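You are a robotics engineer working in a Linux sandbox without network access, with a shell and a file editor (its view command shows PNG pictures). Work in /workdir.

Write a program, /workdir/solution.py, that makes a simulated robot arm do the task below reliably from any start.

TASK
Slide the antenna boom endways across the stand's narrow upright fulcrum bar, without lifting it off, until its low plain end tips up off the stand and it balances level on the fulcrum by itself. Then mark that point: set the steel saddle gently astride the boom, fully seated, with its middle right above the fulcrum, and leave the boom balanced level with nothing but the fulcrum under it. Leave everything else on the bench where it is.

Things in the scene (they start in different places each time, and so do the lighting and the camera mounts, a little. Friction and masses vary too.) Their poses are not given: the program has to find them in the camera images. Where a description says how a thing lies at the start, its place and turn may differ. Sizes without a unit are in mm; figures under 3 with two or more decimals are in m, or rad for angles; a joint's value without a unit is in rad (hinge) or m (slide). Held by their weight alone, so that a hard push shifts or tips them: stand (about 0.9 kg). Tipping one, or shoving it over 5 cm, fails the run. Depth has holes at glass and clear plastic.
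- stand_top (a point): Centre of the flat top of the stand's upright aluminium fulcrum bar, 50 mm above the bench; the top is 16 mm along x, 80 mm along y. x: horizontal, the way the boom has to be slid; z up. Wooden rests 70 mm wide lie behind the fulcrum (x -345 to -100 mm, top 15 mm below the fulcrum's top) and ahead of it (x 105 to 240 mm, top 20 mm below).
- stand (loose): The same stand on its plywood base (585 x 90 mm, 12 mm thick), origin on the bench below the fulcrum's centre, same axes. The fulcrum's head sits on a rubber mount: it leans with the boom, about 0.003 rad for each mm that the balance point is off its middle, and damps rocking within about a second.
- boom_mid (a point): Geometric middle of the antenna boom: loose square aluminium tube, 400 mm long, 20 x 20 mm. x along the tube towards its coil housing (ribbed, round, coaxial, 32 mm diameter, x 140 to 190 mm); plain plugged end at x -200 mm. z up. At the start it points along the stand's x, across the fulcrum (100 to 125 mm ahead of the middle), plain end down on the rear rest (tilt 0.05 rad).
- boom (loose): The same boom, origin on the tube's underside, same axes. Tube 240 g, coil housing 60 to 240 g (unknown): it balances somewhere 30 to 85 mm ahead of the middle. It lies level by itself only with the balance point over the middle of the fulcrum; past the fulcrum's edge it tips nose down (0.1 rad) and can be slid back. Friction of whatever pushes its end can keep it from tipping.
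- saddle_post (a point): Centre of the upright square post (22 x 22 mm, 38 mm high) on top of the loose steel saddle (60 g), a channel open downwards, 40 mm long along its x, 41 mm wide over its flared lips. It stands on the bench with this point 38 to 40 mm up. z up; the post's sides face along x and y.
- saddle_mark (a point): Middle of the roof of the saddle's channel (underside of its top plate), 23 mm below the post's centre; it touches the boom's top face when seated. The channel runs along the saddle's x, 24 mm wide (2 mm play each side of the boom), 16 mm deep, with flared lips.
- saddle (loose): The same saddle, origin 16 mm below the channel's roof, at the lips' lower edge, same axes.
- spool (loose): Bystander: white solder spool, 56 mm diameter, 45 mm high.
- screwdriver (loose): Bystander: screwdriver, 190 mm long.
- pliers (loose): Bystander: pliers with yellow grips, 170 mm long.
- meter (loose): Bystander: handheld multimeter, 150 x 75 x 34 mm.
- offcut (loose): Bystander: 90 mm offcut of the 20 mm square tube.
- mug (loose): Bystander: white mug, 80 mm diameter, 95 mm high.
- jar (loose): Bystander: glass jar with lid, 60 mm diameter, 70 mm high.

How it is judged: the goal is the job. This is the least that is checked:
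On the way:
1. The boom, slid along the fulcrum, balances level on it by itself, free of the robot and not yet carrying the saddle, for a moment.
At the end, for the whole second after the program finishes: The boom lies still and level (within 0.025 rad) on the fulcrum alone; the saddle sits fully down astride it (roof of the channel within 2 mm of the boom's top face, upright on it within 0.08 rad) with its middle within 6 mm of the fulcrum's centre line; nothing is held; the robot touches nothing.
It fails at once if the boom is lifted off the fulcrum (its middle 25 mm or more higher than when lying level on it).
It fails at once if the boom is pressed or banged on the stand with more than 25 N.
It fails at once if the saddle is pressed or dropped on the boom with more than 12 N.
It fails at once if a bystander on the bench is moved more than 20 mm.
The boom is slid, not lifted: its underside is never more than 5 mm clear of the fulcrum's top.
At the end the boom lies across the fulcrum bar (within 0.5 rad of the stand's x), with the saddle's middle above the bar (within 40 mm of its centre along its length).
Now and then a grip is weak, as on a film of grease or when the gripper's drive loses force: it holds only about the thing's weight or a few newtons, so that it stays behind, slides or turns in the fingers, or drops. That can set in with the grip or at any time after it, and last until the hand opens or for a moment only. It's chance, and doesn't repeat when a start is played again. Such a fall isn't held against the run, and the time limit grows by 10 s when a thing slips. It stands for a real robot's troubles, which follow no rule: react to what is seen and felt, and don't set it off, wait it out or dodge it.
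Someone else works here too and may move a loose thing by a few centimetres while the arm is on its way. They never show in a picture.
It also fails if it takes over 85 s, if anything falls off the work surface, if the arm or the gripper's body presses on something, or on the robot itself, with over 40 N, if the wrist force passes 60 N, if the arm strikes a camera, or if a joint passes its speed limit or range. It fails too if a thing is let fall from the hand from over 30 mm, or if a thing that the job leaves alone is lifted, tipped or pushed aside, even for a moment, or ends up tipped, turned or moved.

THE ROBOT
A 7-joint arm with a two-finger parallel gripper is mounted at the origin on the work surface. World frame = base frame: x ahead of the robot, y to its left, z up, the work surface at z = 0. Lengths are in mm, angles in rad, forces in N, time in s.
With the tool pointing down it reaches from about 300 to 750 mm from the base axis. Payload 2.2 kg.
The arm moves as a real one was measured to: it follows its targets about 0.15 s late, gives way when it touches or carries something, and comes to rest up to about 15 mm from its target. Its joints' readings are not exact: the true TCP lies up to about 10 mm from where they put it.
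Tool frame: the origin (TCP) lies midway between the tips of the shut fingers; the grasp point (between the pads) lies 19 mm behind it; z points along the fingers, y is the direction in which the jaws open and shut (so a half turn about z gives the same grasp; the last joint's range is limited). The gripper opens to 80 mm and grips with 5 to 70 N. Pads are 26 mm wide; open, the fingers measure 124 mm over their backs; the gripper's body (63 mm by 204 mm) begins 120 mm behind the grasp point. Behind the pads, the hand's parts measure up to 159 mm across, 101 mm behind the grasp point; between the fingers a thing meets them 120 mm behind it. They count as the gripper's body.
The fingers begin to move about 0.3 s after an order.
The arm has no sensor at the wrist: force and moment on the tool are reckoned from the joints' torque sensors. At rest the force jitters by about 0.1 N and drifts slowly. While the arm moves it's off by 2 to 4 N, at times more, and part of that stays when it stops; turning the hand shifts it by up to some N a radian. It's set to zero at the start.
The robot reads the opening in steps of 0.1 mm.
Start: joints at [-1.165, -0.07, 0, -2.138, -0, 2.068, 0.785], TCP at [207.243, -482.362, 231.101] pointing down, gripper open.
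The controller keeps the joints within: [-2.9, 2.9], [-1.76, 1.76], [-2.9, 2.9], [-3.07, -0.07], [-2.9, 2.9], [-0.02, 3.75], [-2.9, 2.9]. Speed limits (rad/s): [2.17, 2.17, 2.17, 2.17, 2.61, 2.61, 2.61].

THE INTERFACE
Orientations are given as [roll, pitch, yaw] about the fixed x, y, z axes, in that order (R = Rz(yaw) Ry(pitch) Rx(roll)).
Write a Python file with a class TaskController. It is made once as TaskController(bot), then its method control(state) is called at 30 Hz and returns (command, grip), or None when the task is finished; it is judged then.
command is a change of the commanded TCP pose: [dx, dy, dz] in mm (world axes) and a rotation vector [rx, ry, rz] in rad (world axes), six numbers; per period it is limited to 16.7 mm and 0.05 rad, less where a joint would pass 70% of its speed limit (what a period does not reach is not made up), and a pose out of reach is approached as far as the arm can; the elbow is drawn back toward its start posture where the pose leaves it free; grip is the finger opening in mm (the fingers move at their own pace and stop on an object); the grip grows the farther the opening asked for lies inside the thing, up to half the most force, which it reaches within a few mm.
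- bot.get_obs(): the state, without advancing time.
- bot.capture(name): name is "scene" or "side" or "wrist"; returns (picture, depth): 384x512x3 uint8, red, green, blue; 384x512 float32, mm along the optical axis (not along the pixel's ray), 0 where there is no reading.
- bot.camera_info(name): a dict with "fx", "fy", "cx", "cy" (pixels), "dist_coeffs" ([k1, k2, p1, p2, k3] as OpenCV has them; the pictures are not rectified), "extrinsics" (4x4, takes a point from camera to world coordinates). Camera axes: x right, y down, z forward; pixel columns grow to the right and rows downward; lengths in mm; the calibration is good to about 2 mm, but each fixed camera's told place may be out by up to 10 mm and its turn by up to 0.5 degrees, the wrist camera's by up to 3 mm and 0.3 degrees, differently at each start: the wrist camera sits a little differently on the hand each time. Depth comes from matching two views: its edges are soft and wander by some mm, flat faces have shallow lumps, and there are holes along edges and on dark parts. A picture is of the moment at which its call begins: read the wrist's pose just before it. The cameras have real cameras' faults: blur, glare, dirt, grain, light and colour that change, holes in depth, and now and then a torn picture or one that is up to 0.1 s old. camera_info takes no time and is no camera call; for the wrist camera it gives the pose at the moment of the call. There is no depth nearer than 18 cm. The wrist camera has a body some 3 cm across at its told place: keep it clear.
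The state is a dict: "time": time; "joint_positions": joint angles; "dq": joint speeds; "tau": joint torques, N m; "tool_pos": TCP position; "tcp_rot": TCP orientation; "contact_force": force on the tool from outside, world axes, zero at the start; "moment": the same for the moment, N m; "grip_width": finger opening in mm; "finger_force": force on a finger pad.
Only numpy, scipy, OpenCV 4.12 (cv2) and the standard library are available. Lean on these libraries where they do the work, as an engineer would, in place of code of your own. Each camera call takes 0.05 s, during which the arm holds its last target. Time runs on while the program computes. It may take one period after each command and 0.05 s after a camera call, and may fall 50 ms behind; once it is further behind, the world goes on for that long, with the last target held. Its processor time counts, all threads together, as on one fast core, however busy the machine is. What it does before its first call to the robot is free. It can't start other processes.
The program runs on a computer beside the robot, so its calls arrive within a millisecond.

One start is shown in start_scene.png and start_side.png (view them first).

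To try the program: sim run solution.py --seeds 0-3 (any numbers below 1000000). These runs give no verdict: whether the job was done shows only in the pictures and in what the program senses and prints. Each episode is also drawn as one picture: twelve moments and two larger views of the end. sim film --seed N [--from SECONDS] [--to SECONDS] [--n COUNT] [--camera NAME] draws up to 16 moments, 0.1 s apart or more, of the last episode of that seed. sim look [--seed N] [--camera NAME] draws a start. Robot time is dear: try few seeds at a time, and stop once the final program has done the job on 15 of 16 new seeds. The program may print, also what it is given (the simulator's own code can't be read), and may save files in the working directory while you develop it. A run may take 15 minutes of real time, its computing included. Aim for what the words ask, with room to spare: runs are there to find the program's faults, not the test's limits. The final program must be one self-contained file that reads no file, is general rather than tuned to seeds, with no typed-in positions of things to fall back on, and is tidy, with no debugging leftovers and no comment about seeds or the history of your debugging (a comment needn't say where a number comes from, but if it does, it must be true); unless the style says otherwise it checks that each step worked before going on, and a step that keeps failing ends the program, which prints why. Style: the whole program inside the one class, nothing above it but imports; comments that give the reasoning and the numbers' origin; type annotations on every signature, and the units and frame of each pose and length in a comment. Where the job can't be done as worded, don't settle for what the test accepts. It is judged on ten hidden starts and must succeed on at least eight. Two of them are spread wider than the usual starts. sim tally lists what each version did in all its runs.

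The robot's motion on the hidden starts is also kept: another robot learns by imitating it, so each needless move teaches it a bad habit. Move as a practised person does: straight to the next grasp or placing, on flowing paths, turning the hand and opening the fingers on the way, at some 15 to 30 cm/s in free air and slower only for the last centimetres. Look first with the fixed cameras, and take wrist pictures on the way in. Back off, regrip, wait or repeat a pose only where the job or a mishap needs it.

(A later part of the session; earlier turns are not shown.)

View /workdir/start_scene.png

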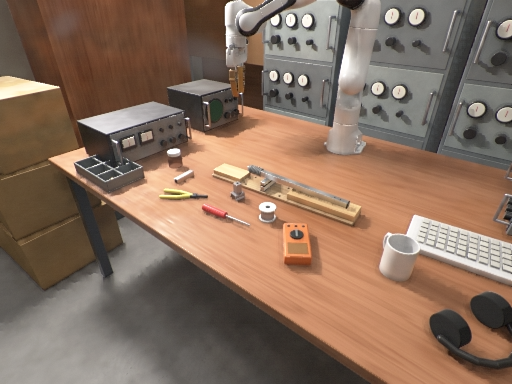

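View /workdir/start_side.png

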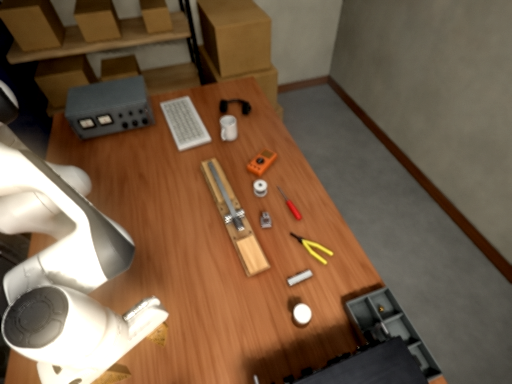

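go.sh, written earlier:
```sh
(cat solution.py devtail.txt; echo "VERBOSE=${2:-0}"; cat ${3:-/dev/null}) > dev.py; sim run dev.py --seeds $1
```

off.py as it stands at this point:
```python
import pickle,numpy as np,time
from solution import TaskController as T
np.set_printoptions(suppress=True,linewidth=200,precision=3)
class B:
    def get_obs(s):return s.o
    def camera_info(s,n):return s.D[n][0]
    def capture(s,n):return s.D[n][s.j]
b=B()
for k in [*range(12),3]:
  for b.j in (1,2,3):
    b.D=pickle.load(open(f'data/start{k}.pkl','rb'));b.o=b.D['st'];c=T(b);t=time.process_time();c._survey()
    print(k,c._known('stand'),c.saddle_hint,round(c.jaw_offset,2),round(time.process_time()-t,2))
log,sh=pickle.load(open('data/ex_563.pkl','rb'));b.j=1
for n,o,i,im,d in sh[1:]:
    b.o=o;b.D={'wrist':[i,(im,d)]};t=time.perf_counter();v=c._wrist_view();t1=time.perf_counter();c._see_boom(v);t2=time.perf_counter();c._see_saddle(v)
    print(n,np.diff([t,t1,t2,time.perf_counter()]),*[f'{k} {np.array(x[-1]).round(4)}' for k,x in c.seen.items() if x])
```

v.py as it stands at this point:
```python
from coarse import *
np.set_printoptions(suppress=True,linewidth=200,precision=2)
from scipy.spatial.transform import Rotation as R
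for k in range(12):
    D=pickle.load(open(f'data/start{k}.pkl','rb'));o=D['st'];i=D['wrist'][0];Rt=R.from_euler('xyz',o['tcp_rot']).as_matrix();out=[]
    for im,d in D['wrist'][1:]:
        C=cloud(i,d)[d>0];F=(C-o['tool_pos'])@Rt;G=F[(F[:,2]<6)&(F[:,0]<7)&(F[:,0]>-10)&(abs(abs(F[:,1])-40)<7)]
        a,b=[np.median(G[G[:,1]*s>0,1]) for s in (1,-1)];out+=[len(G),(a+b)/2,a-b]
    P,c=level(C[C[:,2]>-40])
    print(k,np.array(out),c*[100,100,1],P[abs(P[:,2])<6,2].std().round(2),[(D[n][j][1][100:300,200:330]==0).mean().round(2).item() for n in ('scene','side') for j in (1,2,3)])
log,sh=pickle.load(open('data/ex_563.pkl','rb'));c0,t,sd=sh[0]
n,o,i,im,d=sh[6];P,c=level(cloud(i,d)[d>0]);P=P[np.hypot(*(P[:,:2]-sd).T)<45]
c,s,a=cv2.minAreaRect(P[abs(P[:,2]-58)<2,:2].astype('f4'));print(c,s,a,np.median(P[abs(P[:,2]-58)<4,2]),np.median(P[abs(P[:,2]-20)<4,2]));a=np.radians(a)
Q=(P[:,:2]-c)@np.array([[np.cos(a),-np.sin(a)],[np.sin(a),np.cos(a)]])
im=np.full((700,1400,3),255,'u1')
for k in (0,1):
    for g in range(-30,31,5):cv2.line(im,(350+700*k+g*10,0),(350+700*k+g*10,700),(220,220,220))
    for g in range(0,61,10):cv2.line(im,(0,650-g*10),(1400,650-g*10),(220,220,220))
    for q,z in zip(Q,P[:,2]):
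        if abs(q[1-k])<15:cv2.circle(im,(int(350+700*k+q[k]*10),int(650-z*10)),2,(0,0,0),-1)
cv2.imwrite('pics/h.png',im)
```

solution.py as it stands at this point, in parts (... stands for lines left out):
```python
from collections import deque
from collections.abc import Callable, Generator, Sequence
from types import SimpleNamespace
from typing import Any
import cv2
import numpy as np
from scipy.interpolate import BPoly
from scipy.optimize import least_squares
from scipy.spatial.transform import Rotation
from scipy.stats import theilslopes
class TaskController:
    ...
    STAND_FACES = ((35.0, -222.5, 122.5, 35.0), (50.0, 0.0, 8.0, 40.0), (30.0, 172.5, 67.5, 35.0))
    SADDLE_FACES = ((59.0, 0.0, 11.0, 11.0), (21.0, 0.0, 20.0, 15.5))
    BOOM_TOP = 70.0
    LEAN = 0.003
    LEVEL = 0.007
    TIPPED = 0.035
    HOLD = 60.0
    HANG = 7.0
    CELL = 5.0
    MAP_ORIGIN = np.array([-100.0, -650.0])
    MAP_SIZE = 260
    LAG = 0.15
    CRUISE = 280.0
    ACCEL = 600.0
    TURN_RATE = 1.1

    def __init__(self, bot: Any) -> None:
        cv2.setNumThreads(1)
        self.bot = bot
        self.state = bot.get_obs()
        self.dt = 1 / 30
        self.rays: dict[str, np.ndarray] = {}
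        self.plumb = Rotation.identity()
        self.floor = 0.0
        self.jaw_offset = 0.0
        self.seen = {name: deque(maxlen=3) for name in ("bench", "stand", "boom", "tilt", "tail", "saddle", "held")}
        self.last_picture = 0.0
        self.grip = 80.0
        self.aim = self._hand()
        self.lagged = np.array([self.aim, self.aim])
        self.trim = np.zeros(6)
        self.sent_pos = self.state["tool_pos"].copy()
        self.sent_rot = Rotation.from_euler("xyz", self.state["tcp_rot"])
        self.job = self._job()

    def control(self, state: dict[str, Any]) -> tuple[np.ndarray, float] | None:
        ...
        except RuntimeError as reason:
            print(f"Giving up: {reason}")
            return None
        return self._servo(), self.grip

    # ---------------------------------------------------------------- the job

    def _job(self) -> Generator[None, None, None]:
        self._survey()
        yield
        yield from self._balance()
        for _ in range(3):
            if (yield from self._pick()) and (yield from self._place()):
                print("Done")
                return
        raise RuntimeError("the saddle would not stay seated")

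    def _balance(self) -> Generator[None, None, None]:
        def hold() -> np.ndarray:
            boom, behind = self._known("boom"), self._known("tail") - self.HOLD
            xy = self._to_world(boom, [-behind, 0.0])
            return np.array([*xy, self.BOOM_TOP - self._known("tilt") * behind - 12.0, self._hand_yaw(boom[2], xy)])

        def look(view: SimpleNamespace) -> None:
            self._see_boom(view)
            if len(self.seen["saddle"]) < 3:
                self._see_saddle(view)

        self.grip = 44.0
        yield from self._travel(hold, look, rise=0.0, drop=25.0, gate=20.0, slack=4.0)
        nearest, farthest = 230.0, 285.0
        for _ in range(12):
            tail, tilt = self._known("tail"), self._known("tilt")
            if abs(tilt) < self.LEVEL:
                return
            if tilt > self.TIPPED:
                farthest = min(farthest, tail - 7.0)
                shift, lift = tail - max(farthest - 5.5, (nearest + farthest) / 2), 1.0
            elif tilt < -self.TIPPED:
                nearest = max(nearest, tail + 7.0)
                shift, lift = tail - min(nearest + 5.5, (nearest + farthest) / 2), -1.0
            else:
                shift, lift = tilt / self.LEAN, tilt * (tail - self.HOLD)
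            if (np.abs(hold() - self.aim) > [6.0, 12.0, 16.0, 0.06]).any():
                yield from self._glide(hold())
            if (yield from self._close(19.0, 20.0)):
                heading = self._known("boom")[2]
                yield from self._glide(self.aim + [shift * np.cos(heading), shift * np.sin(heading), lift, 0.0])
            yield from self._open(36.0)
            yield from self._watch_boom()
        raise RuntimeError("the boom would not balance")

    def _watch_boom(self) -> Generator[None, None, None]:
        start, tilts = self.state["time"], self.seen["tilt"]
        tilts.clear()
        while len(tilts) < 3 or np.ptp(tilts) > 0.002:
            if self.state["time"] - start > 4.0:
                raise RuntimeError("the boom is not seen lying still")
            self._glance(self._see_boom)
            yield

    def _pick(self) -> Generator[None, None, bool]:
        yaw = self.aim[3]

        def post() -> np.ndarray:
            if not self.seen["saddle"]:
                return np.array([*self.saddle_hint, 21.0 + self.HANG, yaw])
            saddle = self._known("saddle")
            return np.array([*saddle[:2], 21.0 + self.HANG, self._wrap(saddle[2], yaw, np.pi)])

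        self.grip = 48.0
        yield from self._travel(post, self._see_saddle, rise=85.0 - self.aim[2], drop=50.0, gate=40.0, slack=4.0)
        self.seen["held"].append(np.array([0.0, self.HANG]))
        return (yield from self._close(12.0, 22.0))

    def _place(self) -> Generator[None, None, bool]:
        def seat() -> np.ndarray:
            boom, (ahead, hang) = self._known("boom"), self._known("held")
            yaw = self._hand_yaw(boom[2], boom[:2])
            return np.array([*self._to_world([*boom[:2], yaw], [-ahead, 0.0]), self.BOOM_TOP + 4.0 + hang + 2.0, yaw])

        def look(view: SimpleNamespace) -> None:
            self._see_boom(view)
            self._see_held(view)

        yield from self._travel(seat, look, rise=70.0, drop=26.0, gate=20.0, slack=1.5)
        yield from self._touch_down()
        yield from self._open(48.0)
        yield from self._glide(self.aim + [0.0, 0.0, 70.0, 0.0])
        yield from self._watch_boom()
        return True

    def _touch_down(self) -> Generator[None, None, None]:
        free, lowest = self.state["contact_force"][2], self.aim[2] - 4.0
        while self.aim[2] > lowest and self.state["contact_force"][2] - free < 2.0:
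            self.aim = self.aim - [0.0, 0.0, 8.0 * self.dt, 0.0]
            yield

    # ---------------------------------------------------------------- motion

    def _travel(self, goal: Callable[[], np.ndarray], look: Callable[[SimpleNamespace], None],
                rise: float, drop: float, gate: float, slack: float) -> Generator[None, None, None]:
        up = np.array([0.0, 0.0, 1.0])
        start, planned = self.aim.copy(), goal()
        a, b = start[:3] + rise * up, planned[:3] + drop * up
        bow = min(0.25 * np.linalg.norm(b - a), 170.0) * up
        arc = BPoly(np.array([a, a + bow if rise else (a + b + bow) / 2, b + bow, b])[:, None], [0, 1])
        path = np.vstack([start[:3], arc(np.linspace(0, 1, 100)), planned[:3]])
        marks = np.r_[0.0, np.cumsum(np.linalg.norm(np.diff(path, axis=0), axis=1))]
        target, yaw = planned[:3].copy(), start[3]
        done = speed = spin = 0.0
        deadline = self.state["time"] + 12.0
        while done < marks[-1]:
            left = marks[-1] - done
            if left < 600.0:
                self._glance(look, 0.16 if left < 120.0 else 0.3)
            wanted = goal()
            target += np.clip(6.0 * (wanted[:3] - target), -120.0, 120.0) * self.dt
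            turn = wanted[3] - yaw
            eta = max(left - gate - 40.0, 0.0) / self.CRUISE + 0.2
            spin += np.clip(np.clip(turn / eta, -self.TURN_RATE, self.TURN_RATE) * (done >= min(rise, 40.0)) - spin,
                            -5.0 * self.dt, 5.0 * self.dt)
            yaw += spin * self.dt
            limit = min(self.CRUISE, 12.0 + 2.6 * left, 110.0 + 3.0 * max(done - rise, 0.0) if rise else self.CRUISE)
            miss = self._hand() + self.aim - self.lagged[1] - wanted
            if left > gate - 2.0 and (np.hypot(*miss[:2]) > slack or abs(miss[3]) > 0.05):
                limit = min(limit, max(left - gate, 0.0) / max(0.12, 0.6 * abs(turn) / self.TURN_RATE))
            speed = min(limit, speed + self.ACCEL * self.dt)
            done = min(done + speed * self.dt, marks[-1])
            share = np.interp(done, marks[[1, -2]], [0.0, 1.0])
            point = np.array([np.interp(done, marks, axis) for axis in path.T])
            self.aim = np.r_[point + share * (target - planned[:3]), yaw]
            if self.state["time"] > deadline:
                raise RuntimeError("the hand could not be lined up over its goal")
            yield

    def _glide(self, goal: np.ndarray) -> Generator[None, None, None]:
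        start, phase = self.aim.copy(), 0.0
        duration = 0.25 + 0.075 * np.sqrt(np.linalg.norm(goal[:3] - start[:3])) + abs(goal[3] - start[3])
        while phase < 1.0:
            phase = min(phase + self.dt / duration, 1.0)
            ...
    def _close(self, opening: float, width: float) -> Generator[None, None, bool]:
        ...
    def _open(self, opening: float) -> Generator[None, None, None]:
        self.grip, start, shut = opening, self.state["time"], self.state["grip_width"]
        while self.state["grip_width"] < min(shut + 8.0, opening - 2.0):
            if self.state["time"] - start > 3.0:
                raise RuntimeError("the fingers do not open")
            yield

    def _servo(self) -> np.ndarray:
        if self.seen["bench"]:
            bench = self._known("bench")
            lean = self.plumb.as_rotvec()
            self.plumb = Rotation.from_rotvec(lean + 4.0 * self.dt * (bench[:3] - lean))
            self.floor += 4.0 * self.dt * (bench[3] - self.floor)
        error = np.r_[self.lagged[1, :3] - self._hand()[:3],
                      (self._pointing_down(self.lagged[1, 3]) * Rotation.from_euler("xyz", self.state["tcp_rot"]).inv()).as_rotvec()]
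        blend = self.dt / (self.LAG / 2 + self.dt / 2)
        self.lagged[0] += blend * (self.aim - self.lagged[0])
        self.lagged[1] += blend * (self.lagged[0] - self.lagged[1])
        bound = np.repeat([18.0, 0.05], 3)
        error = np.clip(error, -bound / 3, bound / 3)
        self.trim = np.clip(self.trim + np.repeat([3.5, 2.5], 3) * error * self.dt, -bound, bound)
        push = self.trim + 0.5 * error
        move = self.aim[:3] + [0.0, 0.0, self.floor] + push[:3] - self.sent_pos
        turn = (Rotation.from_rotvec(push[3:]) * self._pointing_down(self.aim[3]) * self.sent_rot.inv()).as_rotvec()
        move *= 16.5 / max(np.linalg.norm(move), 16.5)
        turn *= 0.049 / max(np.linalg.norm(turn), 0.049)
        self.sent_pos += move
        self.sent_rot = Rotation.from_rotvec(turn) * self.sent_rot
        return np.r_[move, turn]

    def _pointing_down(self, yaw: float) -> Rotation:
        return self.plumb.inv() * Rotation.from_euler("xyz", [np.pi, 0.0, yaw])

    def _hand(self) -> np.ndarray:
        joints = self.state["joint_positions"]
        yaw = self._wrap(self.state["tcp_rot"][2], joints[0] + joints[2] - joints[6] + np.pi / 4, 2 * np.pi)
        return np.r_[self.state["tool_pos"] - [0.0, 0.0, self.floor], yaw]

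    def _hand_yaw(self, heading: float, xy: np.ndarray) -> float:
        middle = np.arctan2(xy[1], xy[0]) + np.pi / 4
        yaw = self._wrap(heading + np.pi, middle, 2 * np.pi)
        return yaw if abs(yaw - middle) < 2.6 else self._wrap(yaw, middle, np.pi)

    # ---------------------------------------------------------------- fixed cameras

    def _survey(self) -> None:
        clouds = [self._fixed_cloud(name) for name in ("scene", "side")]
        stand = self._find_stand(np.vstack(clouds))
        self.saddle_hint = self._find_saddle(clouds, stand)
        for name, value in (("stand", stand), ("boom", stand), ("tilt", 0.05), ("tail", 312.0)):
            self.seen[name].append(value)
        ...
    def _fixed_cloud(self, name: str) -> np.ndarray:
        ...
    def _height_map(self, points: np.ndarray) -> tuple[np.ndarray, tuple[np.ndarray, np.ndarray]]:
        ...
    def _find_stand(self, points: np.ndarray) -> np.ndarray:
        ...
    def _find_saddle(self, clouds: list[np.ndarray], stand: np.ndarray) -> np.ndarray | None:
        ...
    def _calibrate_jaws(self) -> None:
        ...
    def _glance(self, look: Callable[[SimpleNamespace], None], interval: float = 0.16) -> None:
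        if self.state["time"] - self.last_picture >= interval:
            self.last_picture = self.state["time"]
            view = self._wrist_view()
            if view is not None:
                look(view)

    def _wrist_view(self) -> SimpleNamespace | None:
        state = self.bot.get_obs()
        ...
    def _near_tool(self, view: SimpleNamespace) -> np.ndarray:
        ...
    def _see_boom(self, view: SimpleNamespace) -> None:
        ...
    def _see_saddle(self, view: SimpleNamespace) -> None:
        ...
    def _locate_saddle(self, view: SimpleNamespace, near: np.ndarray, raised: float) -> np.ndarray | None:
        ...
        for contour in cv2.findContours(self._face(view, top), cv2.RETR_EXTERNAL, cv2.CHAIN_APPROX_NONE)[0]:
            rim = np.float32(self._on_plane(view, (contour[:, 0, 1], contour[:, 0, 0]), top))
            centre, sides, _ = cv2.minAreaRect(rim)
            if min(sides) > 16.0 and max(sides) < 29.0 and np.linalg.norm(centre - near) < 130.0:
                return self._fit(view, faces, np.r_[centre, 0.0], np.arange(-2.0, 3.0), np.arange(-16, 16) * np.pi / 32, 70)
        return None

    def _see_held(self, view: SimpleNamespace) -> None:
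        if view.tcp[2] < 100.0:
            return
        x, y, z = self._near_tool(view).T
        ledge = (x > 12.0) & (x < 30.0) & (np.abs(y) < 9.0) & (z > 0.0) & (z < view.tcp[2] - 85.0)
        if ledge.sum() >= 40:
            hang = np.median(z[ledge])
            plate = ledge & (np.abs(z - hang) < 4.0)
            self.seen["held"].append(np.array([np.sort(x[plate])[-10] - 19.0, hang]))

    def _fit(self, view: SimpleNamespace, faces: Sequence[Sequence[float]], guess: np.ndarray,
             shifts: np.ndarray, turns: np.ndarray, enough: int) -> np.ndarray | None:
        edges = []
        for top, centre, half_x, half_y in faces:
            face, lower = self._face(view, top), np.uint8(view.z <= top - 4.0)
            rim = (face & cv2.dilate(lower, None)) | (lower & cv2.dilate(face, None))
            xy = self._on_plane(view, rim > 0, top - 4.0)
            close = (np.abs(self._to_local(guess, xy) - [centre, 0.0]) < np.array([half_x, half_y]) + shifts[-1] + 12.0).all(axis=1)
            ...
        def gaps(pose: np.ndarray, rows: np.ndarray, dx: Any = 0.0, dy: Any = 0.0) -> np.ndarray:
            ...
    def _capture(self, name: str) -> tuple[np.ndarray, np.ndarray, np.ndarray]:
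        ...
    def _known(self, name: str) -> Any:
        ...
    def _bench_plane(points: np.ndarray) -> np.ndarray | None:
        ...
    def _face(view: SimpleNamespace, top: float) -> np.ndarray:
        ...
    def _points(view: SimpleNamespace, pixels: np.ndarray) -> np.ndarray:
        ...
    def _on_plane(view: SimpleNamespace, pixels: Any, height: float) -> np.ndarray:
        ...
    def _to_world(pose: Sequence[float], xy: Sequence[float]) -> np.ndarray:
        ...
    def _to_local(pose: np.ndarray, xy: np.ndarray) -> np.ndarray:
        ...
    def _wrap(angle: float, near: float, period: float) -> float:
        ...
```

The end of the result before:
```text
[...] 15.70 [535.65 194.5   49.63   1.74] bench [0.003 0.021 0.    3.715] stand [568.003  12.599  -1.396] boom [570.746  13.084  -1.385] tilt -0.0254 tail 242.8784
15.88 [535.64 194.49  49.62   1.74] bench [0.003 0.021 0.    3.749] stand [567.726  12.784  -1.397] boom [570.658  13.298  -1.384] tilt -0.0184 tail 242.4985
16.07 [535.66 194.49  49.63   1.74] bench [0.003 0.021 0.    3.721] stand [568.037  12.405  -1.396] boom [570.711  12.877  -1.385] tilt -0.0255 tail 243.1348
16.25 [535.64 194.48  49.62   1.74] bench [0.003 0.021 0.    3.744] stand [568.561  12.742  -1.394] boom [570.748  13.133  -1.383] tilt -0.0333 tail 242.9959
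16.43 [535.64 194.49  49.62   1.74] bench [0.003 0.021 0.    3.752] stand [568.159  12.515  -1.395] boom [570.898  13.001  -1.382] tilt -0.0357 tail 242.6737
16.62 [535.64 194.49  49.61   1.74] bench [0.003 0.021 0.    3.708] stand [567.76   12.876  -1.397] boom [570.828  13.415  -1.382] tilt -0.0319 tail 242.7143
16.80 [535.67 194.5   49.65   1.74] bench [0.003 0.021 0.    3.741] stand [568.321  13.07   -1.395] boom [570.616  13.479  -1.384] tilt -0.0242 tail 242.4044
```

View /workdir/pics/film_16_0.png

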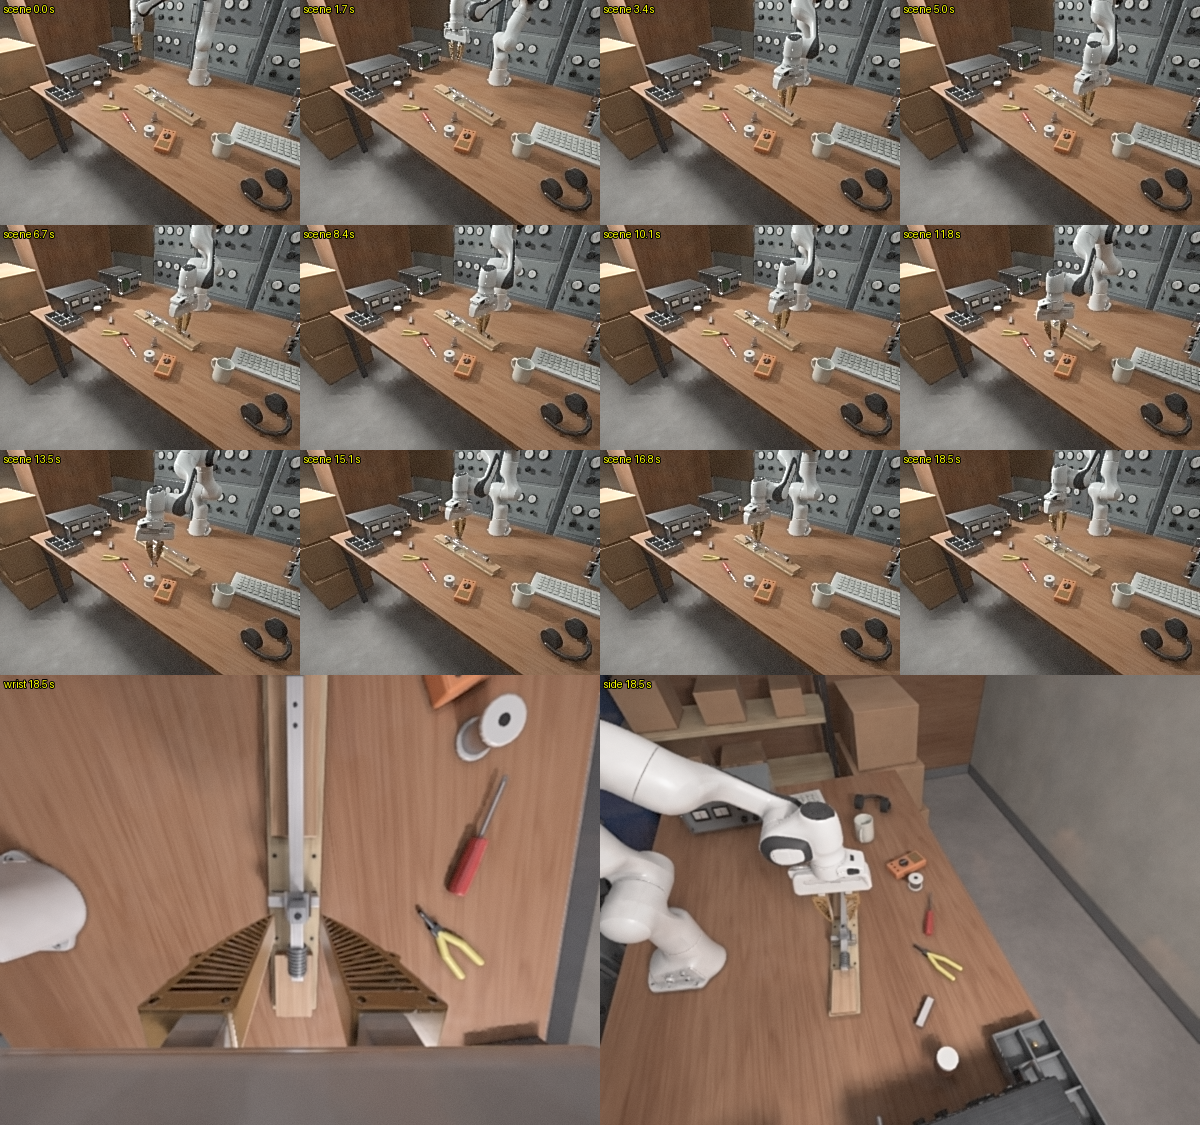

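```bash
cd /workdir; cat > arm.py <<'E'
import pickle,numpy as np,cv2
from scipy.spatial.transform import Rotation as R
np.set_printoptions(suppress=True,linewidth=200,precision=4)
h=np.pi/2
DH=[(0,333,0),(0,0,-h),(0,316,h),(82.5,0,h),(-82.5,384,-h),(0,0,h),(88,0,h)]
def fk(q,L=0):
    T=np.eye(4);ax=[];og=[]
    for (a,d,al),t in zip(DH,q):
        c,s,ca,sa=np.cos(t),np.sin(t),np.cos(al),np.sin(al)
        T=T@np.array([[c,-s,0,a],[s*ca,c*ca,-sa,-d*sa],[s*sa,c*sa,ca,d*ca],[0,0,0,1]]);ax.append(T[:3,2]);og.append(T[:3,3])
    return T,np.array(ax),np.array(og)
def jac(st):
    T,ax,og=fk(st['joint_positions']);return np.vstack([np.cross(ax,st['tool_pos']-og).T,ax.T])
def plot(name,t,rows,W=1800,H=190):
    out=[]
    for lab,*ys in rows:
        im=np.full((H,W,3),255,'u1');lo=min(np.min(y) for y in ys);hi=max(np.max(y) for y in ys)+1e-9
        X=lambda x:(x-t[0])/(t[-1]-t[0])*W;Y=lambda y:H-5-(y-lo)/(hi-lo)*(H-10)
        for s in range(int(t[0]),int(t[-1])+1):cv2.line(im,(int(X(s)),0),(int(X(s)),H),(220,)*3);cv2.putText(im,str(s),(int(X(s)),H-4),0,.4,(0,0,0))
        cv2.line(im,(0,int(Y(0))),(W,int(Y(0))),(150,)*3)
        for y,c in zip(ys,[(0,0,255),(0,150,0),(255,0,0),(0,0,0)]):cv2.polylines(im,[np.int32(np.c_[X(t),Y(y)])],False,c,1,16)
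        cv2.putText(im,f'{lab} [{lo:.3f},{hi:.3f}]',(5,15),0,.5,(0,0,0));im[-1]=0;out.append(im)
    cv2.imwrite(name,np.vstack(out))
if __name__=='__main__':
    log,sh=pickle.load(open('data/ex_563.pkl','rb'))
    print(fk(log[0][0]['joint_positions'])[0][:3,3]-log[0][0]['tool_pos'])
    t=np.array([l[0]['time'] for l in log]);dq=np.array([l[0]['dq'] for l in log]);E=[]
    for st,c,y,g in log:
        e=np.r_[c-st['tool_pos'],(R.from_euler('xyz',[np.pi,0,y])*R.from_euler('xyz',st['tcp_rot']).inv()).as_rotvec()]
        w=np.array([1,1,1,1,5,5,5.]);J=jac(st);E.append(w*(np.linalg.pinv(J*w)@(e-J@st['dq']*.15)))
    E=np.array(E)
    plot('pics/h.png',t,[(f'j{i+1}',E[:,i],np.clip(dq[:,i],-.1,.1)*10*np.percentile(abs(E[:,i]),90)) for i in range(7)])
E
python3 arm.py
```

View /workdir/pics/h.png

```text
[  0.3609  -0.843  312.2987]
```

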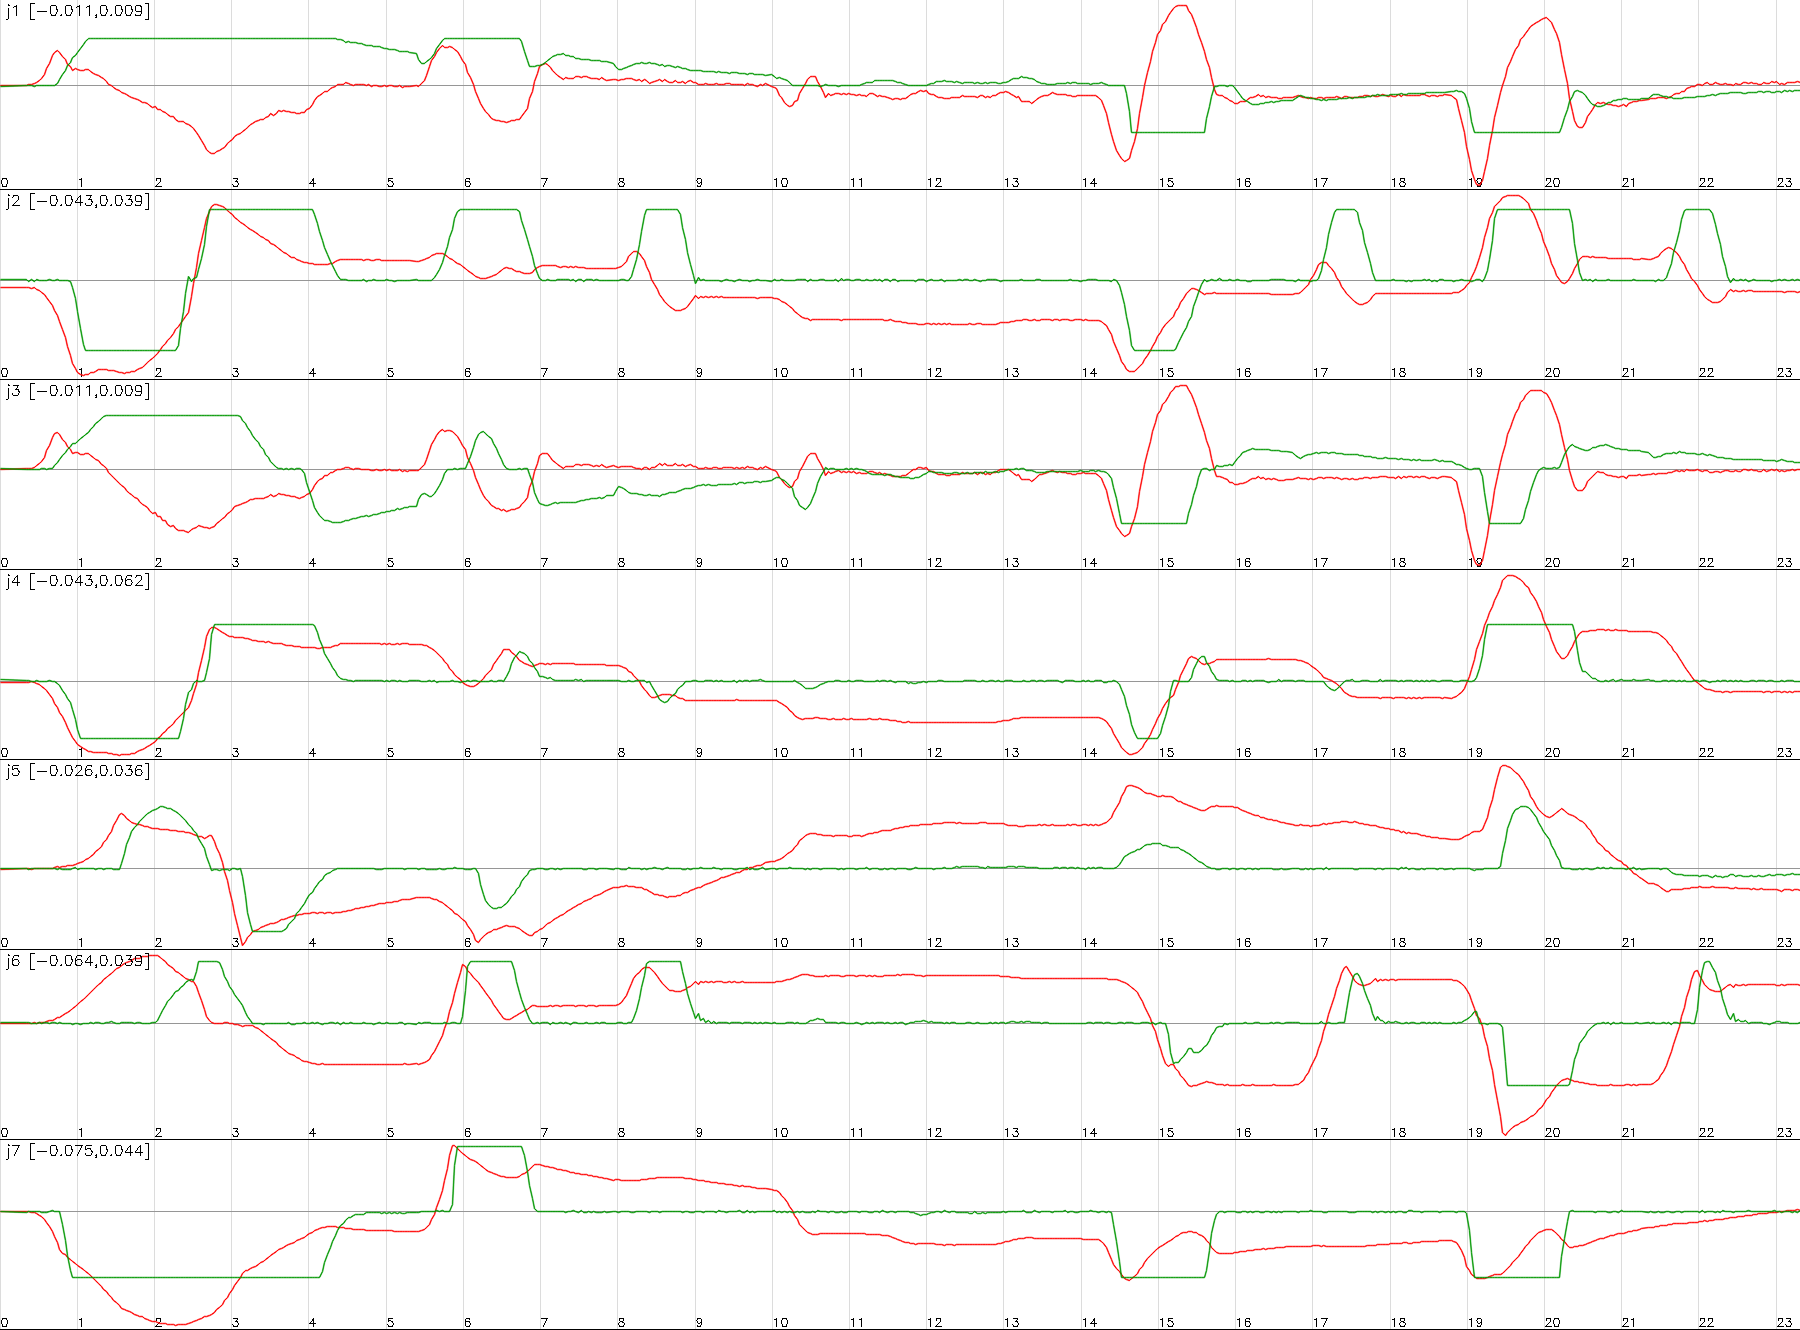

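```bash
cd /workdir; cat > v.py <<'E'
from arm import *
from scipy.signal import savgol_filter as sg
from scipy.ndimage import gaussian_filter1d as gf
log,sh=pickle.load(open('data/ex_563.pkl','rb'))
t=np.array([l[0]['time'] for l in log]);P=np.array([l[0]['tool_pos'] for l in log]);C=np.array([l[1] for l in log])
P=np.c_[P,np.unwrap([l[0]['tcp_rot'][2] for l in log])];C=np.c_[C,[l[2] for l in log]]
T=np.arange(.4,t[-1],1/30)
for k in range(4):
    p=np.interp(T,t,P[:,k]);c=np.interp(T,t,C[:,k]);v=sg(p,7,3,1,1/30);a=sg(p,7,3,2,1/30);j=sg(p,9,3,3,1/30)
    hp=lambda x:x-gf(x,20)
    A=np.array([hp(x) for x in (v,a,j,np.tanh(v/(3 if k<3 else .02)))]).T
    w=np.linalg.lstsq(A,hp(c-p),rcond=None)[0];print(k,w,(hp(c-p)-A@w).std())
E
python3 v.py
```

```text
0 [ 0.1486  0.0121  0.0013 -0.8328] 1.471174237875556
1 [0.1328 0.013  0.0008 0.2543] 0.6703936422591691
2 [ 0.1644  0.015   0.0012 -0.4111] 0.8094271725541511
3 [ 0.1787  0.0184  0.0013 -0.0045] 0.0032134943941201574
```

```bash
cd /workdir; cat > ed.py <<'E'
import re
def sub(a,b,f='solution.py'):
    s=open(f).read();assert s.count(a)==1,(s.count(a),a);open(f,'w').write(s.replace(a,b))
def meth(name,new,f='solution.py'):
    s=open(f).read();m=re.search(r'    def %s\(.*?(?=\n    def |\n    # ---|\n    @static|\Z)'%name,s,re.S);assert m,name
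    open(f,'w').write(s[:m.start()]+new.lstrip('\n')+s[m.end():])
E
python3 - <<'E'
from ed import *
sub("LAG = 0.15","LAG = 0.18")
sub("""        self.lagged = np.array([self.aim, self.aim])
""","""        self.trail = deque([np.r_[self.state["time"], self.aim]], maxlen=10)
        self.error = np.zeros(4)
        self.raised = 0.0
""")
meth('_job','''
    def _job(self) -> Generator[None, None, None]:
        self._survey()
        yield
        for _ in range(4):
            if abs(self._known("tilt")) > self.STILL_LEVEL and not self.raised:
                yield from self._balance()
            if (yield from self._pick()) and (yield from self._place()) and (yield from self._inspect()):
                return
            yield from self._recover()
        raise RuntimeError("the saddle would not stay seated")
''')
sub("    TIPPED =","    STILL_LEVEL = 0.015\n    TIPPED =")
sub("""        yield from self._travel(hold, look, rise=0.0, drop=25.0, gate=20.0, slack=4.0)
        nearest, farthest = 230.0, 285.0""","""        for _ in range(3):
            if (yield from self._travel(hold, look, clear=95.0, drop=30.0, gate=20.0, slack=6.0)):
                break
        else:
            raise RuntimeError("the fingers could not be put astride the boom")
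        nearest, farthest = 233.0, 282.5""")
sub("shift, lift = tail - max(farthest - 5.5, (nearest + farthest) / 2), 1.0","shift = max(tail - max(farthest - 4.0, (nearest + farthest) / 2), 8.0)")
sub("shift, lift = tail - min(nearest + 5.5, (nearest + farthest) / 2), -1.0","shift = min(tail - min(nearest + 4.0, (nearest + farthest) / 2), -8.0)")
sub("shift, lift = tilt / self.LEAN, tilt * (tail - self.HOLD)","shift = np.clip(tilt / self.LEAN, -7.5, 7.5)")
sub("np.sin(heading), lift, 0.0]","np.sin(heading), tilt * shift, 0.0]")
meth('_watch_boom','''
    def _watch_boom(self, look: Callable[[SimpleNamespace], None]) -> Generator[None, None, None]:
        start, tilts = self.state["time"], self.seen["tilt"]
        tilts.clear()
        while self.state["time"] - start < 6.0:
            self._glance(look)
            if len(tilts) == 3:
                rocks_on_edge = self.state["time"] - start > 1.5 and 0.018 < abs(np.median(tilts)) < self.TIPPED
                if np.ptp(tilts) < 0.003 or rocks_on_edge:
                    return
            yield
        raise RuntimeError("the boom is not seen lying still")
''')
sub("""36.0)
            yield from self._watch_boom()""","""36.0)
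            yield from self._watch_boom(self._see_boom)""")
meth('_pick','''
    def _pick(self) -> Generator[None, None, bool]:
        yaw, height = self.aim[3], self.raised + 21.0 + self.HANG

        def post() -> np.ndarray:
            if not self.seen["saddle"]:
                return np.r_[self.saddle_hint, height, yaw]
            saddle = self._known("saddle")
            return np.r_[saddle[:2], height, self._within_wrist(self._wrap(saddle[2], self.aim[3], np.pi), saddle[:2])]

        self.grip = 48.0
        if not (yield from self._travel(post, self._see_saddle, clear=height + 55.0, drop=50.0, gate=38.0, slack=5.0)):
            return False
        self.seen["held"].extend([np.array([0.0, self.HANG])] * 3)
        return (yield from self._close(12.0, 20.0))
''')
meth('_place','''
    def _place(self) -> Generator[None, None, bool]:
        def seat() -> np.ndarray:
            boom, (ahead, hang) = self._known("boom"), self._known("held")
            yaw = self._hand_yaw(boom[2], boom[:2])
            return np.r_[self._to_world([*boom[:2], yaw], [-ahead, 0.0]), self.BOOM_TOP + 4.0 + hang + 2.5, yaw]

        def look(view: SimpleNamespace) -> None:
            self._see_boom(view)
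            self._see_held(view)

        def lost() -> bool:
            return self.state["grip_width"] < 16.0

        if not (yield from self._travel(seat, look, clear=self.aim[2] + 45.0, drop=38.0, gate=16.0, slack=1.8, abort=lost)):
            return False
        yield from self._touch_down(seat()[2] - 2.5)
        yield from self._open(48.0)
        return True

    def _inspect(self) -> Generator[None, None, bool]:
        marks = []

        def look(view: SimpleNamespace) -> None:
            self._see_boom(view)
            stand = self.seen["stand"][-1]
            saddle = self._locate_saddle(view, stand[:2], 53.0)
            if saddle is not None:
                top = self._points(view, self._face(view, 112.0) > 0)
                rim = np.abs(np.linalg.norm(top[:, :2] - saddle[:2], axis=1) - 8.0) < 2.0
                marks.append([self._to_local(stand, saddle[:2])[0], np.median(top[rim, 2]) - 112.0])

        yield from self._glide(self.aim + [0.0, 0.0, 60.0, 0.0])
        yield from self._watch_boom(look)
        if not marks:
            return False
        (offset, gap), tilt = np.median(marks, axis=0), self._known("tilt")
        print(f"Boom tilt {tilt:.4f} rad; saddle {offset:.1f} mm from the fulcrum's centre line, {gap:.1f} mm above its seat.")
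        return abs(tilt) < self.STILL_LEVEL and abs(offset) < 4.0 and abs(gap) < 1.5

    def _recover(self) -> Generator[None, None, None]:
        yield from self._open(48.0)
        if self.aim[2] < self.raised + 80.0:
            yield from self._glide(np.r_[self.aim[:2], self.raised + 85.0, self.aim[3]])
        self.seen["saddle"].clear()
        self.saddle_hint = self.aim[:2].copy()

        def look(view: SimpleNamespace) -> None:
            self._see_boom(view)
            self.raised = 0.0 if self._locate_saddle(view, self.saddle_hint, 53.0) is None else 53.0
            self._see_saddle(view)

        start = self.state["time"]
        while len(self.seen["saddle"]) < 2 and self.state["time"] - start < 1.0:
            self._glance(look)
            yield
        if not self.seen["saddle"]:
            self.saddle_hint = self._find_saddle([self._fixed_cloud(name) for name in ("scene", "side")], self._known("stand"))
            if self.saddle_hint is None:
                raise RuntimeError("the saddle is not seen standing upright anywhere")
''')
meth('_touch_down','''
    def _touch_down(self, height: float) -> Generator[None, None, None]:
        free = self.state["contact_force"][2]
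        while self._hand()[2] > height + 0.7 and self.aim[2] > height - 3.0 and self.state["contact_force"][2] - free < 3.0:
            self.aim = self.aim - [0.0, 0.0, 6.0 * self.dt, 0.0]
            yield
''')
meth('_travel','''
    def _travel(self, goal: Callable[[], np.ndarray], look: Callable[[SimpleNamespace], None], clear: float,
                drop: float, gate: float, slack: float, abort: Callable[[], bool] = bool) -> Generator[None, None, bool]:
        up = np.array([0.0, 0.0, 1.0])
        start, planned = self.aim.copy(), goal()
        rise = max(clear - start[2], 0.0)
        a, b = start[:3] + rise * up, planned[:3] + drop * up
        bow = min(0.25 * np.linalg.norm((b - a)[:2]), 170.0) * up
        arc = BPoly(np.array([a, a + bow if rise else (a + b + bow) / 2, b + bow, b])[:, None], [0, 1])
        path = np.vstack([start[:3], arc(np.linspace(0, 1, 100)), planned[:3]])
        marks = np.r_[0.0, np.cumsum(np.linalg.norm(np.diff(path, axis=0), axis=1))]
        target, yaw = planned[:3].copy(), start[3]
        done = speed = spin = 0.0
        deadline, free = self.state["time"] + 10.0, self.state["contact_force"][2]
        while done < marks[-1]:
            left = marks[-1] - done
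            if left < 500.0:
                self._glance(look, 0.16 if left < 120.0 else 0.3)
            wanted = goal()
            target += np.clip(5.0 * (wanted[:3] - target), -100.0, 100.0) * self.dt
            turn = wanted[3] - yaw
            eta = max(left - gate - 40.0, 0.0) / self.CRUISE + 0.2
            spin += np.clip(np.clip(turn / eta, -self.TURN_RATE, self.TURN_RATE) * (done >= min(rise, 40.0)) - spin,
                            -5.0 * self.dt, 5.0 * self.dt)
            yaw += spin * self.dt
            limit = min(self.CRUISE, 10.0 + 2.4 * left, 110.0 + 2.5 * max(done - rise, 0.0) if rise else self.CRUISE)
            miss = np.linalg.norm((target - self.error[:3] - wanted[:3])[:2])
            if left > gate - 1.0:
                free = self.state["contact_force"][2]
                if miss > slack or abs(turn + self.error[3]) > 0.04:
                    limit = min(limit, max(left - gate, 0.0) / max(0.28, 0.5 * abs(turn) / self.TURN_RATE))
            elif miss > 12.0 or self.state["contact_force"][2] - free > 7.0:
                return False
            if abort() or self.state["time"] > deadline:
                return False
            speed = np.clip(limit, speed - 1.5 * self.ACCEL * self.dt, speed + self.ACCEL * self.dt)
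            done = min(done + speed * self.dt, marks[-1])
            share = np.interp(done, marks[[1, -2]], [0.0, 1.0])
            point = np.array([np.interp(done, marks, axis) for axis in path.T])
            self.aim = np.r_[point + share * (target - planned[:3]), yaw]
            yield
        return True
''')
meth('_servo','''
    def _servo(self) -> np.ndarray:
        if self.seen["bench"]:
            bench = self._known("bench")
            lean = self.plumb.as_rotvec()
            self.plumb = Rotation.from_rotvec(lean + 4.0 * self.dt * (bench[:3] - lean))
            self.floor += 4.0 * self.dt * (bench[3] - self.floor)
        self.trail.append(np.r_[self.state["time"], self.aim])
        times, *axes = np.array(self.trail).T
        due = np.array([np.interp(times[-1] - self.LAG, times, axis) for axis in axes])
        self.error = due - self._hand()
        twist = (self._pointing_down(due[3]) * Rotation.from_euler("xyz", self.state["tcp_rot"]).inv()).as_rotvec()
        speed = np.linalg.norm((self.aim - due)[:3]) / self.LAG
        gain = np.repeat([2.4, 1.2], 3) / (1.0 + (speed / 150.0) ** 2)
        bound = np.repeat([18.0, 0.04], 3)
        self.trim = np.clip(self.trim + gain * np.r_[self.error[:3], twist] * self.dt, -bound, bound)
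        move = self.aim[:3] + [0.0, 0.0, self.floor] + self.trim[:3] - self.sent_pos
        turn = (Rotation.from_rotvec(self.trim[3:]) * self._pointing_down(self.aim[3]) * self.sent_rot.inv()).as_rotvec()
        move *= 16.5 / max(np.linalg.norm(move), 16.5)
        turn *= 0.049 / max(np.linalg.norm(turn), 0.049)
        self.sent_pos += move
        self.sent_rot = Rotation.from_rotvec(turn) * self.sent_rot
        return np.r_[move, turn]
''')
meth('_hand_yaw','''
    def _hand_yaw(self, heading: float, xy: np.ndarray) -> float:
        return self._within_wrist(self._wrap(heading + np.pi, np.arctan2(xy[1], xy[0]) + np.pi / 4, 2 * np.pi), xy)

    def _within_wrist(self, yaw: float, xy: np.ndarray) -> float:
        middle = np.arctan2(xy[1], xy[0]) + np.pi / 4
        return yaw if abs(yaw - middle) < 2.65 else self._wrap(yaw, middle, np.pi)
''')
sub("""            if view is not None:
                look(view)
""","""            if view is not None:
                look(view)
            self.state = self.bot.get_obs()
            self.dt = min(self.dt + self.state["time"] - self.last_picture, 0.1)
""")
meth('_see_held','''
    def _see_held(self, view: SimpleNamespace) -> None:
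        x, y, z = self._near_tool(view).T
        ledge = (x > 11.0) & (x < 26.0) & (np.abs(y) < 9.0)
        counts, levels = np.histogram(z[ledge], np.arange(-2.0, 38.0))
        crowded = np.flatnonzero(np.convolve(counts, np.ones(3), "same") > 90)
        if len(crowded):
            hang = np.median(z[ledge & (np.abs(z - levels[crowded[0]] - 1.5) < 2.5)])
            ahead = self._known("held")[0]
            if view.tcp[2] - hang > self.BOOM_TOP + 15.0:
                ahead = np.sort(x[ledge & (np.abs(z - hang) < 4.0)])[-10] - 19.4
            self.seen["held"].append(np.array([ahead, hang]))
''')
sub("s.lagged[1].copy()","s.error.copy()",'devtail.txt')
sub("s.shots.append((n,s.o,s.i,*r))","s.shots.append((n,s.o,s.i,cv2.imencode('.jpg',r[0])[1],np.uint16(r[1]*10)))",'devtail.txt')
sub("(s.log,s.bot.shots),","(s.log,s.bot.shots[:3]+s.bot.shots[3:][-125:]),",'devtail.txt')
sub("n in('_watch_boom','_touch_down')","n in('_watch_boom','_recover') or (r is not None and not r)",'devtail.txt')
sub("'_open']","'_open','_recover']",'devtail.txt')
E
cat > pl.py <<'E'
from arm import *
import sys
log,sh=pickle.load(open(f'data/r{sys.argv[1]}.pkl','rb'))
if len(sys.argv)>2:log=[l for l in log if float(sys.argv[2])<l[0]['time']<float(sys.argv[3])]
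g=lambda k:np.array([l[0][k] for l in log]);t=g('time');A,E,H,G,T=[np.array([l[i] for l in log]) for i in range(1,6)]
v=np.linalg.norm(np.gradient(H[:,:3],t,axis=0),axis=1)
plot('pics/h.png',t,[('z',A[:,2],H[:,2]),('speed',v),('err',*np.clip(E[:,:3],-6,6).T),('yaw',A[:,3],H[:,3]),('trim',*T[:,:3].T),('rtrim',*T[:,3:].T),('F',*g('contact_force').T),('grip',G,g('grip_width'),g('finger_force'))],H=160)
E
rm data/r*; bash go.sh 0-3
```

```text
seed 0: ran (19.55 s, 0.2 s of it while the program computed)
  peaks (forces smoothed over 0.04 s; joint_speed as a share of its limit): {'wrist_N': 2.2, 'joint_speed': 0.41}
  printed:
    7.08 _watch_boom  hand [501.2 140.8  48.    1.4] err [-1.2 -0.5  0.8] w 36.0 ff 0.0 Fz -1.4 tilt 0.0187 tail 280.0
    9.22 _watch_boom  hand [501.7 135.3  46.7   1.4] err [ 0.5  0.1 -0.6] w 36.0 ff 0.0 Fz 0.0 tilt -0.001 tail 275.8
    18.18 _watch_boom  hand [457.2 -75.4 141.    1.4] err [-1.1  0.6  1.8] w 48.0 ff 0.0 Fz -0.8 tilt 0.0002 tail 271.3 held [-0.   6.4]
    Boom tilt 0.0002 rad; saddle 1.4 mm from the fulcrum's centre line, -0.4 mm above its seat.
    id 171_768
seed 1: ran (25.27 s, 0.13 s of it while the program computed)
  peaks (forces smoothed over 0.04 s; joint_speed as a share of its limit): {'wrist_N': 2.35, 'joint_speed': 0.37}
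  printed:
    7.05 _watch_boom  hand [528.3 229.9  47.8   1.7] err [-0.8 -0.4  0.3] w 36.0 ff 0.0 Fz -0.2 tilt 0.0533 tail 281.6
    9.03 _watch_boom  hand [531.1 219.3  48.3   1.7] err [ 0.2 -0.1  0.2] w 36.0 ff 0.0 Fz 0.6 tilt 0.0558 tail 270.1
    11.02 _watch_boom  hand [532.3 207.7  48.9   1.7] err [-0.3 -0.9  0.2] w 36.0 ff 0.0 Fz 0.2 tilt 0.0579 tail 259.4
    13.37 _watch_boom  hand [534.6 197.1  49.3   1.7] err [ 0.1 -0.7 -0. ] w 36.0 ff 0.0 Fz 1.5 tilt 0.0038 tail 249.6
    23.97 _watch_boom  hand [567.2   7.7 138.6   1.7] err [-0.6 -0.9  1.1] w 48.0 ff 0.0 Fz -0.4 tilt 0.0052 tail 249.6 held [3.5 4.4]
    Boom tilt 0.0052 rad; saddle 0.5 mm from the fulcrum's centre line, -0.2 mm above its seat.
    id 216_566
seed 2: ran (24.76 s, 0.12 s of it while the program computed)
  peaks (forces smoothed over 0.04 s; joint_speed as a share of its limit): {'wrist_N': 9.98, 'joint_speed': 0.36}; upsets: ['saddle was moved 19 mm at 16.6 s']
  printed:
    6.97 _watch_boom  hand [530.1 207.1  48.2   1.4] err [-1.2 -0.7  0.9] w 36.0 ff 0.0 Fz -0.3 tilt 0.0544 tail 278.7
    8.96 _watch_boom  hand [529.2 196.6  47.7   1.4] err [-0.2 -0.4 -0.2] w 36.0 ff 0.0 Fz -0.7 tilt 0.0558 tail 270.7
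    10.94 _watch_boom  hand [526.6 185.7  48.9   1.4] err [-0.7 -0.5  0.3] w 36.0 ff 0.0 Fz -1.3 tilt 0.0584 tail 259.2
    13.29 _watch_boom  hand [524.9 174.6  49.2   1.4] err [-0.4 -0.8 -0. ] w 36.0 ff 0.0 Fz -0.4 tilt 0.0147 tail 249.2
    15.39 _watch_boom  hand [524.4 170.1  49.4   1.4] err [-0.  -0.5  0.1] w 36.0 ff 0.0 Fz -0.4 tilt 0.0061 tail 246.4
    17.76 _travel False hand [627.2 -80.3  66.6   1.8] err [-2.9  1.8 13.5] w 48.0 ff 0.0 Fz 1.2 tilt 0.0061 tail 246.4
    18.66 _recover  hand [639.1 -81.6  85.    1.8] err [ 9.   0.6 -0. ] w 48.0 ff 0.0 Fz -0.2 tilt 0.0061 tail 246.4
    19.36 _travel False hand [640.3 -89.6  55.3   1.8] err [-13.5   1.2   8.7] w 48.0 ff 0.0 Fz -0.5 tilt 0.0061 tail 246.4
    20.29 _recover  hand [659.5 -91.3  86.1   1.8] err [ 5.7 -0.5  1.1] w 48.0 ff 0.0 Fz -0.8 tilt 0.0061 tail 246.4
    20.84 _travel False hand [640.8 -89.2  56.3   1.8] err [-12.5   1.6  13.9] w 48.0 ff 0.0 Fz 0.1 tilt 0.0061 tail 246.4
    21.88 _recover  hand [657.9 -91.4  85.8   1.8] err [ 4.7 -0.6  0.8] w 48.0 ff 0.0 Fz -0.1 tilt 0.0061 tail 246.4
    22.43 _travel False hand [640.8 -89.3  55.6   1.8] err [-12.5   1.4  13.1] w 48.0 ff 0.0 Fz -0.3 tilt 0.0061 tail 246.4
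    23.46 _recover  hand [657.9 -91.2  85.8   1.8] err [ 4.6 -0.5  0.8] w 48.0 ff 0.0 Fz 0.6 tilt 0.0061 tail 246.4
    Giving up: the saddle would not stay seated
    id 351_862
seed 3: ran (26.47 s, 0.12 s of it while the program computed)
  peaks (forces smoothed over 0.04 s; joint_speed as a share of its limit): {'wrist_N': 3.84, 'joint_speed': 0.49}; upsets: ['saddle was moved 25 mm at 16.5 s']
  printed:
    6.81 _watch_boom  hand [428.3 189.1  48.9   1.6] err [-0.7 -0.5  1.2] w 36.0 ff 0.0 Fz -0.2 tilt 0.053 tail 280.1
    8.79 _watch_boom  hand [428.1 178.   46.2   1.6] err [-1.  -0.6 -2.2] w 36.0 ff 0.0 Fz -1.9 tilt 0.0542 tail 271.4
    10.78 _watch_boom  hand [429.1 167.   49.3   1.6] err [ 0.  -0.7  0.3] w 36.0 ff 0.0 Fz -1.5 tilt 0.0574 tail 260.1
    12.76 _watch_boom  hand [428.8 156.3  49.4   1.6] err [-0.4 -0.4 -0.2] w 36.0 ff 0.0 Fz -2.0 tilt 0.0594 tail 249.8
    15.29 _watch_boom  hand [429.  145.3  50.2   1.6] err [-0.5 -0.3  0. ] w 36.0 ff 0.0 Fz -1.6 tilt 0.0002 tail 239.9
    25.18 _watch_boom  hand [433.  -31.8 140.6   1.6] err [-1.  -0.4  2.2] w 48.0 ff 0.0 Fz -1.6 tilt 0.0013 tail 237.2 held [-0.8  5.7]
    Boom tilt 0.0013 rad; saddle 0.9 mm from the fulcrum's centre line, 0.1 mm above its seat.
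    id 357_717
seed 0 drawn, picture: /workdir/pics/film_20_0.png
seed 1 drawn, picture: /workdir/pics/film_20_1.png
seed 2 drawn, picture: /workdir/pics/film_20_2.png
seed 3 drawn, picture: /workdir/pics/film_20_3.png
4 run
```

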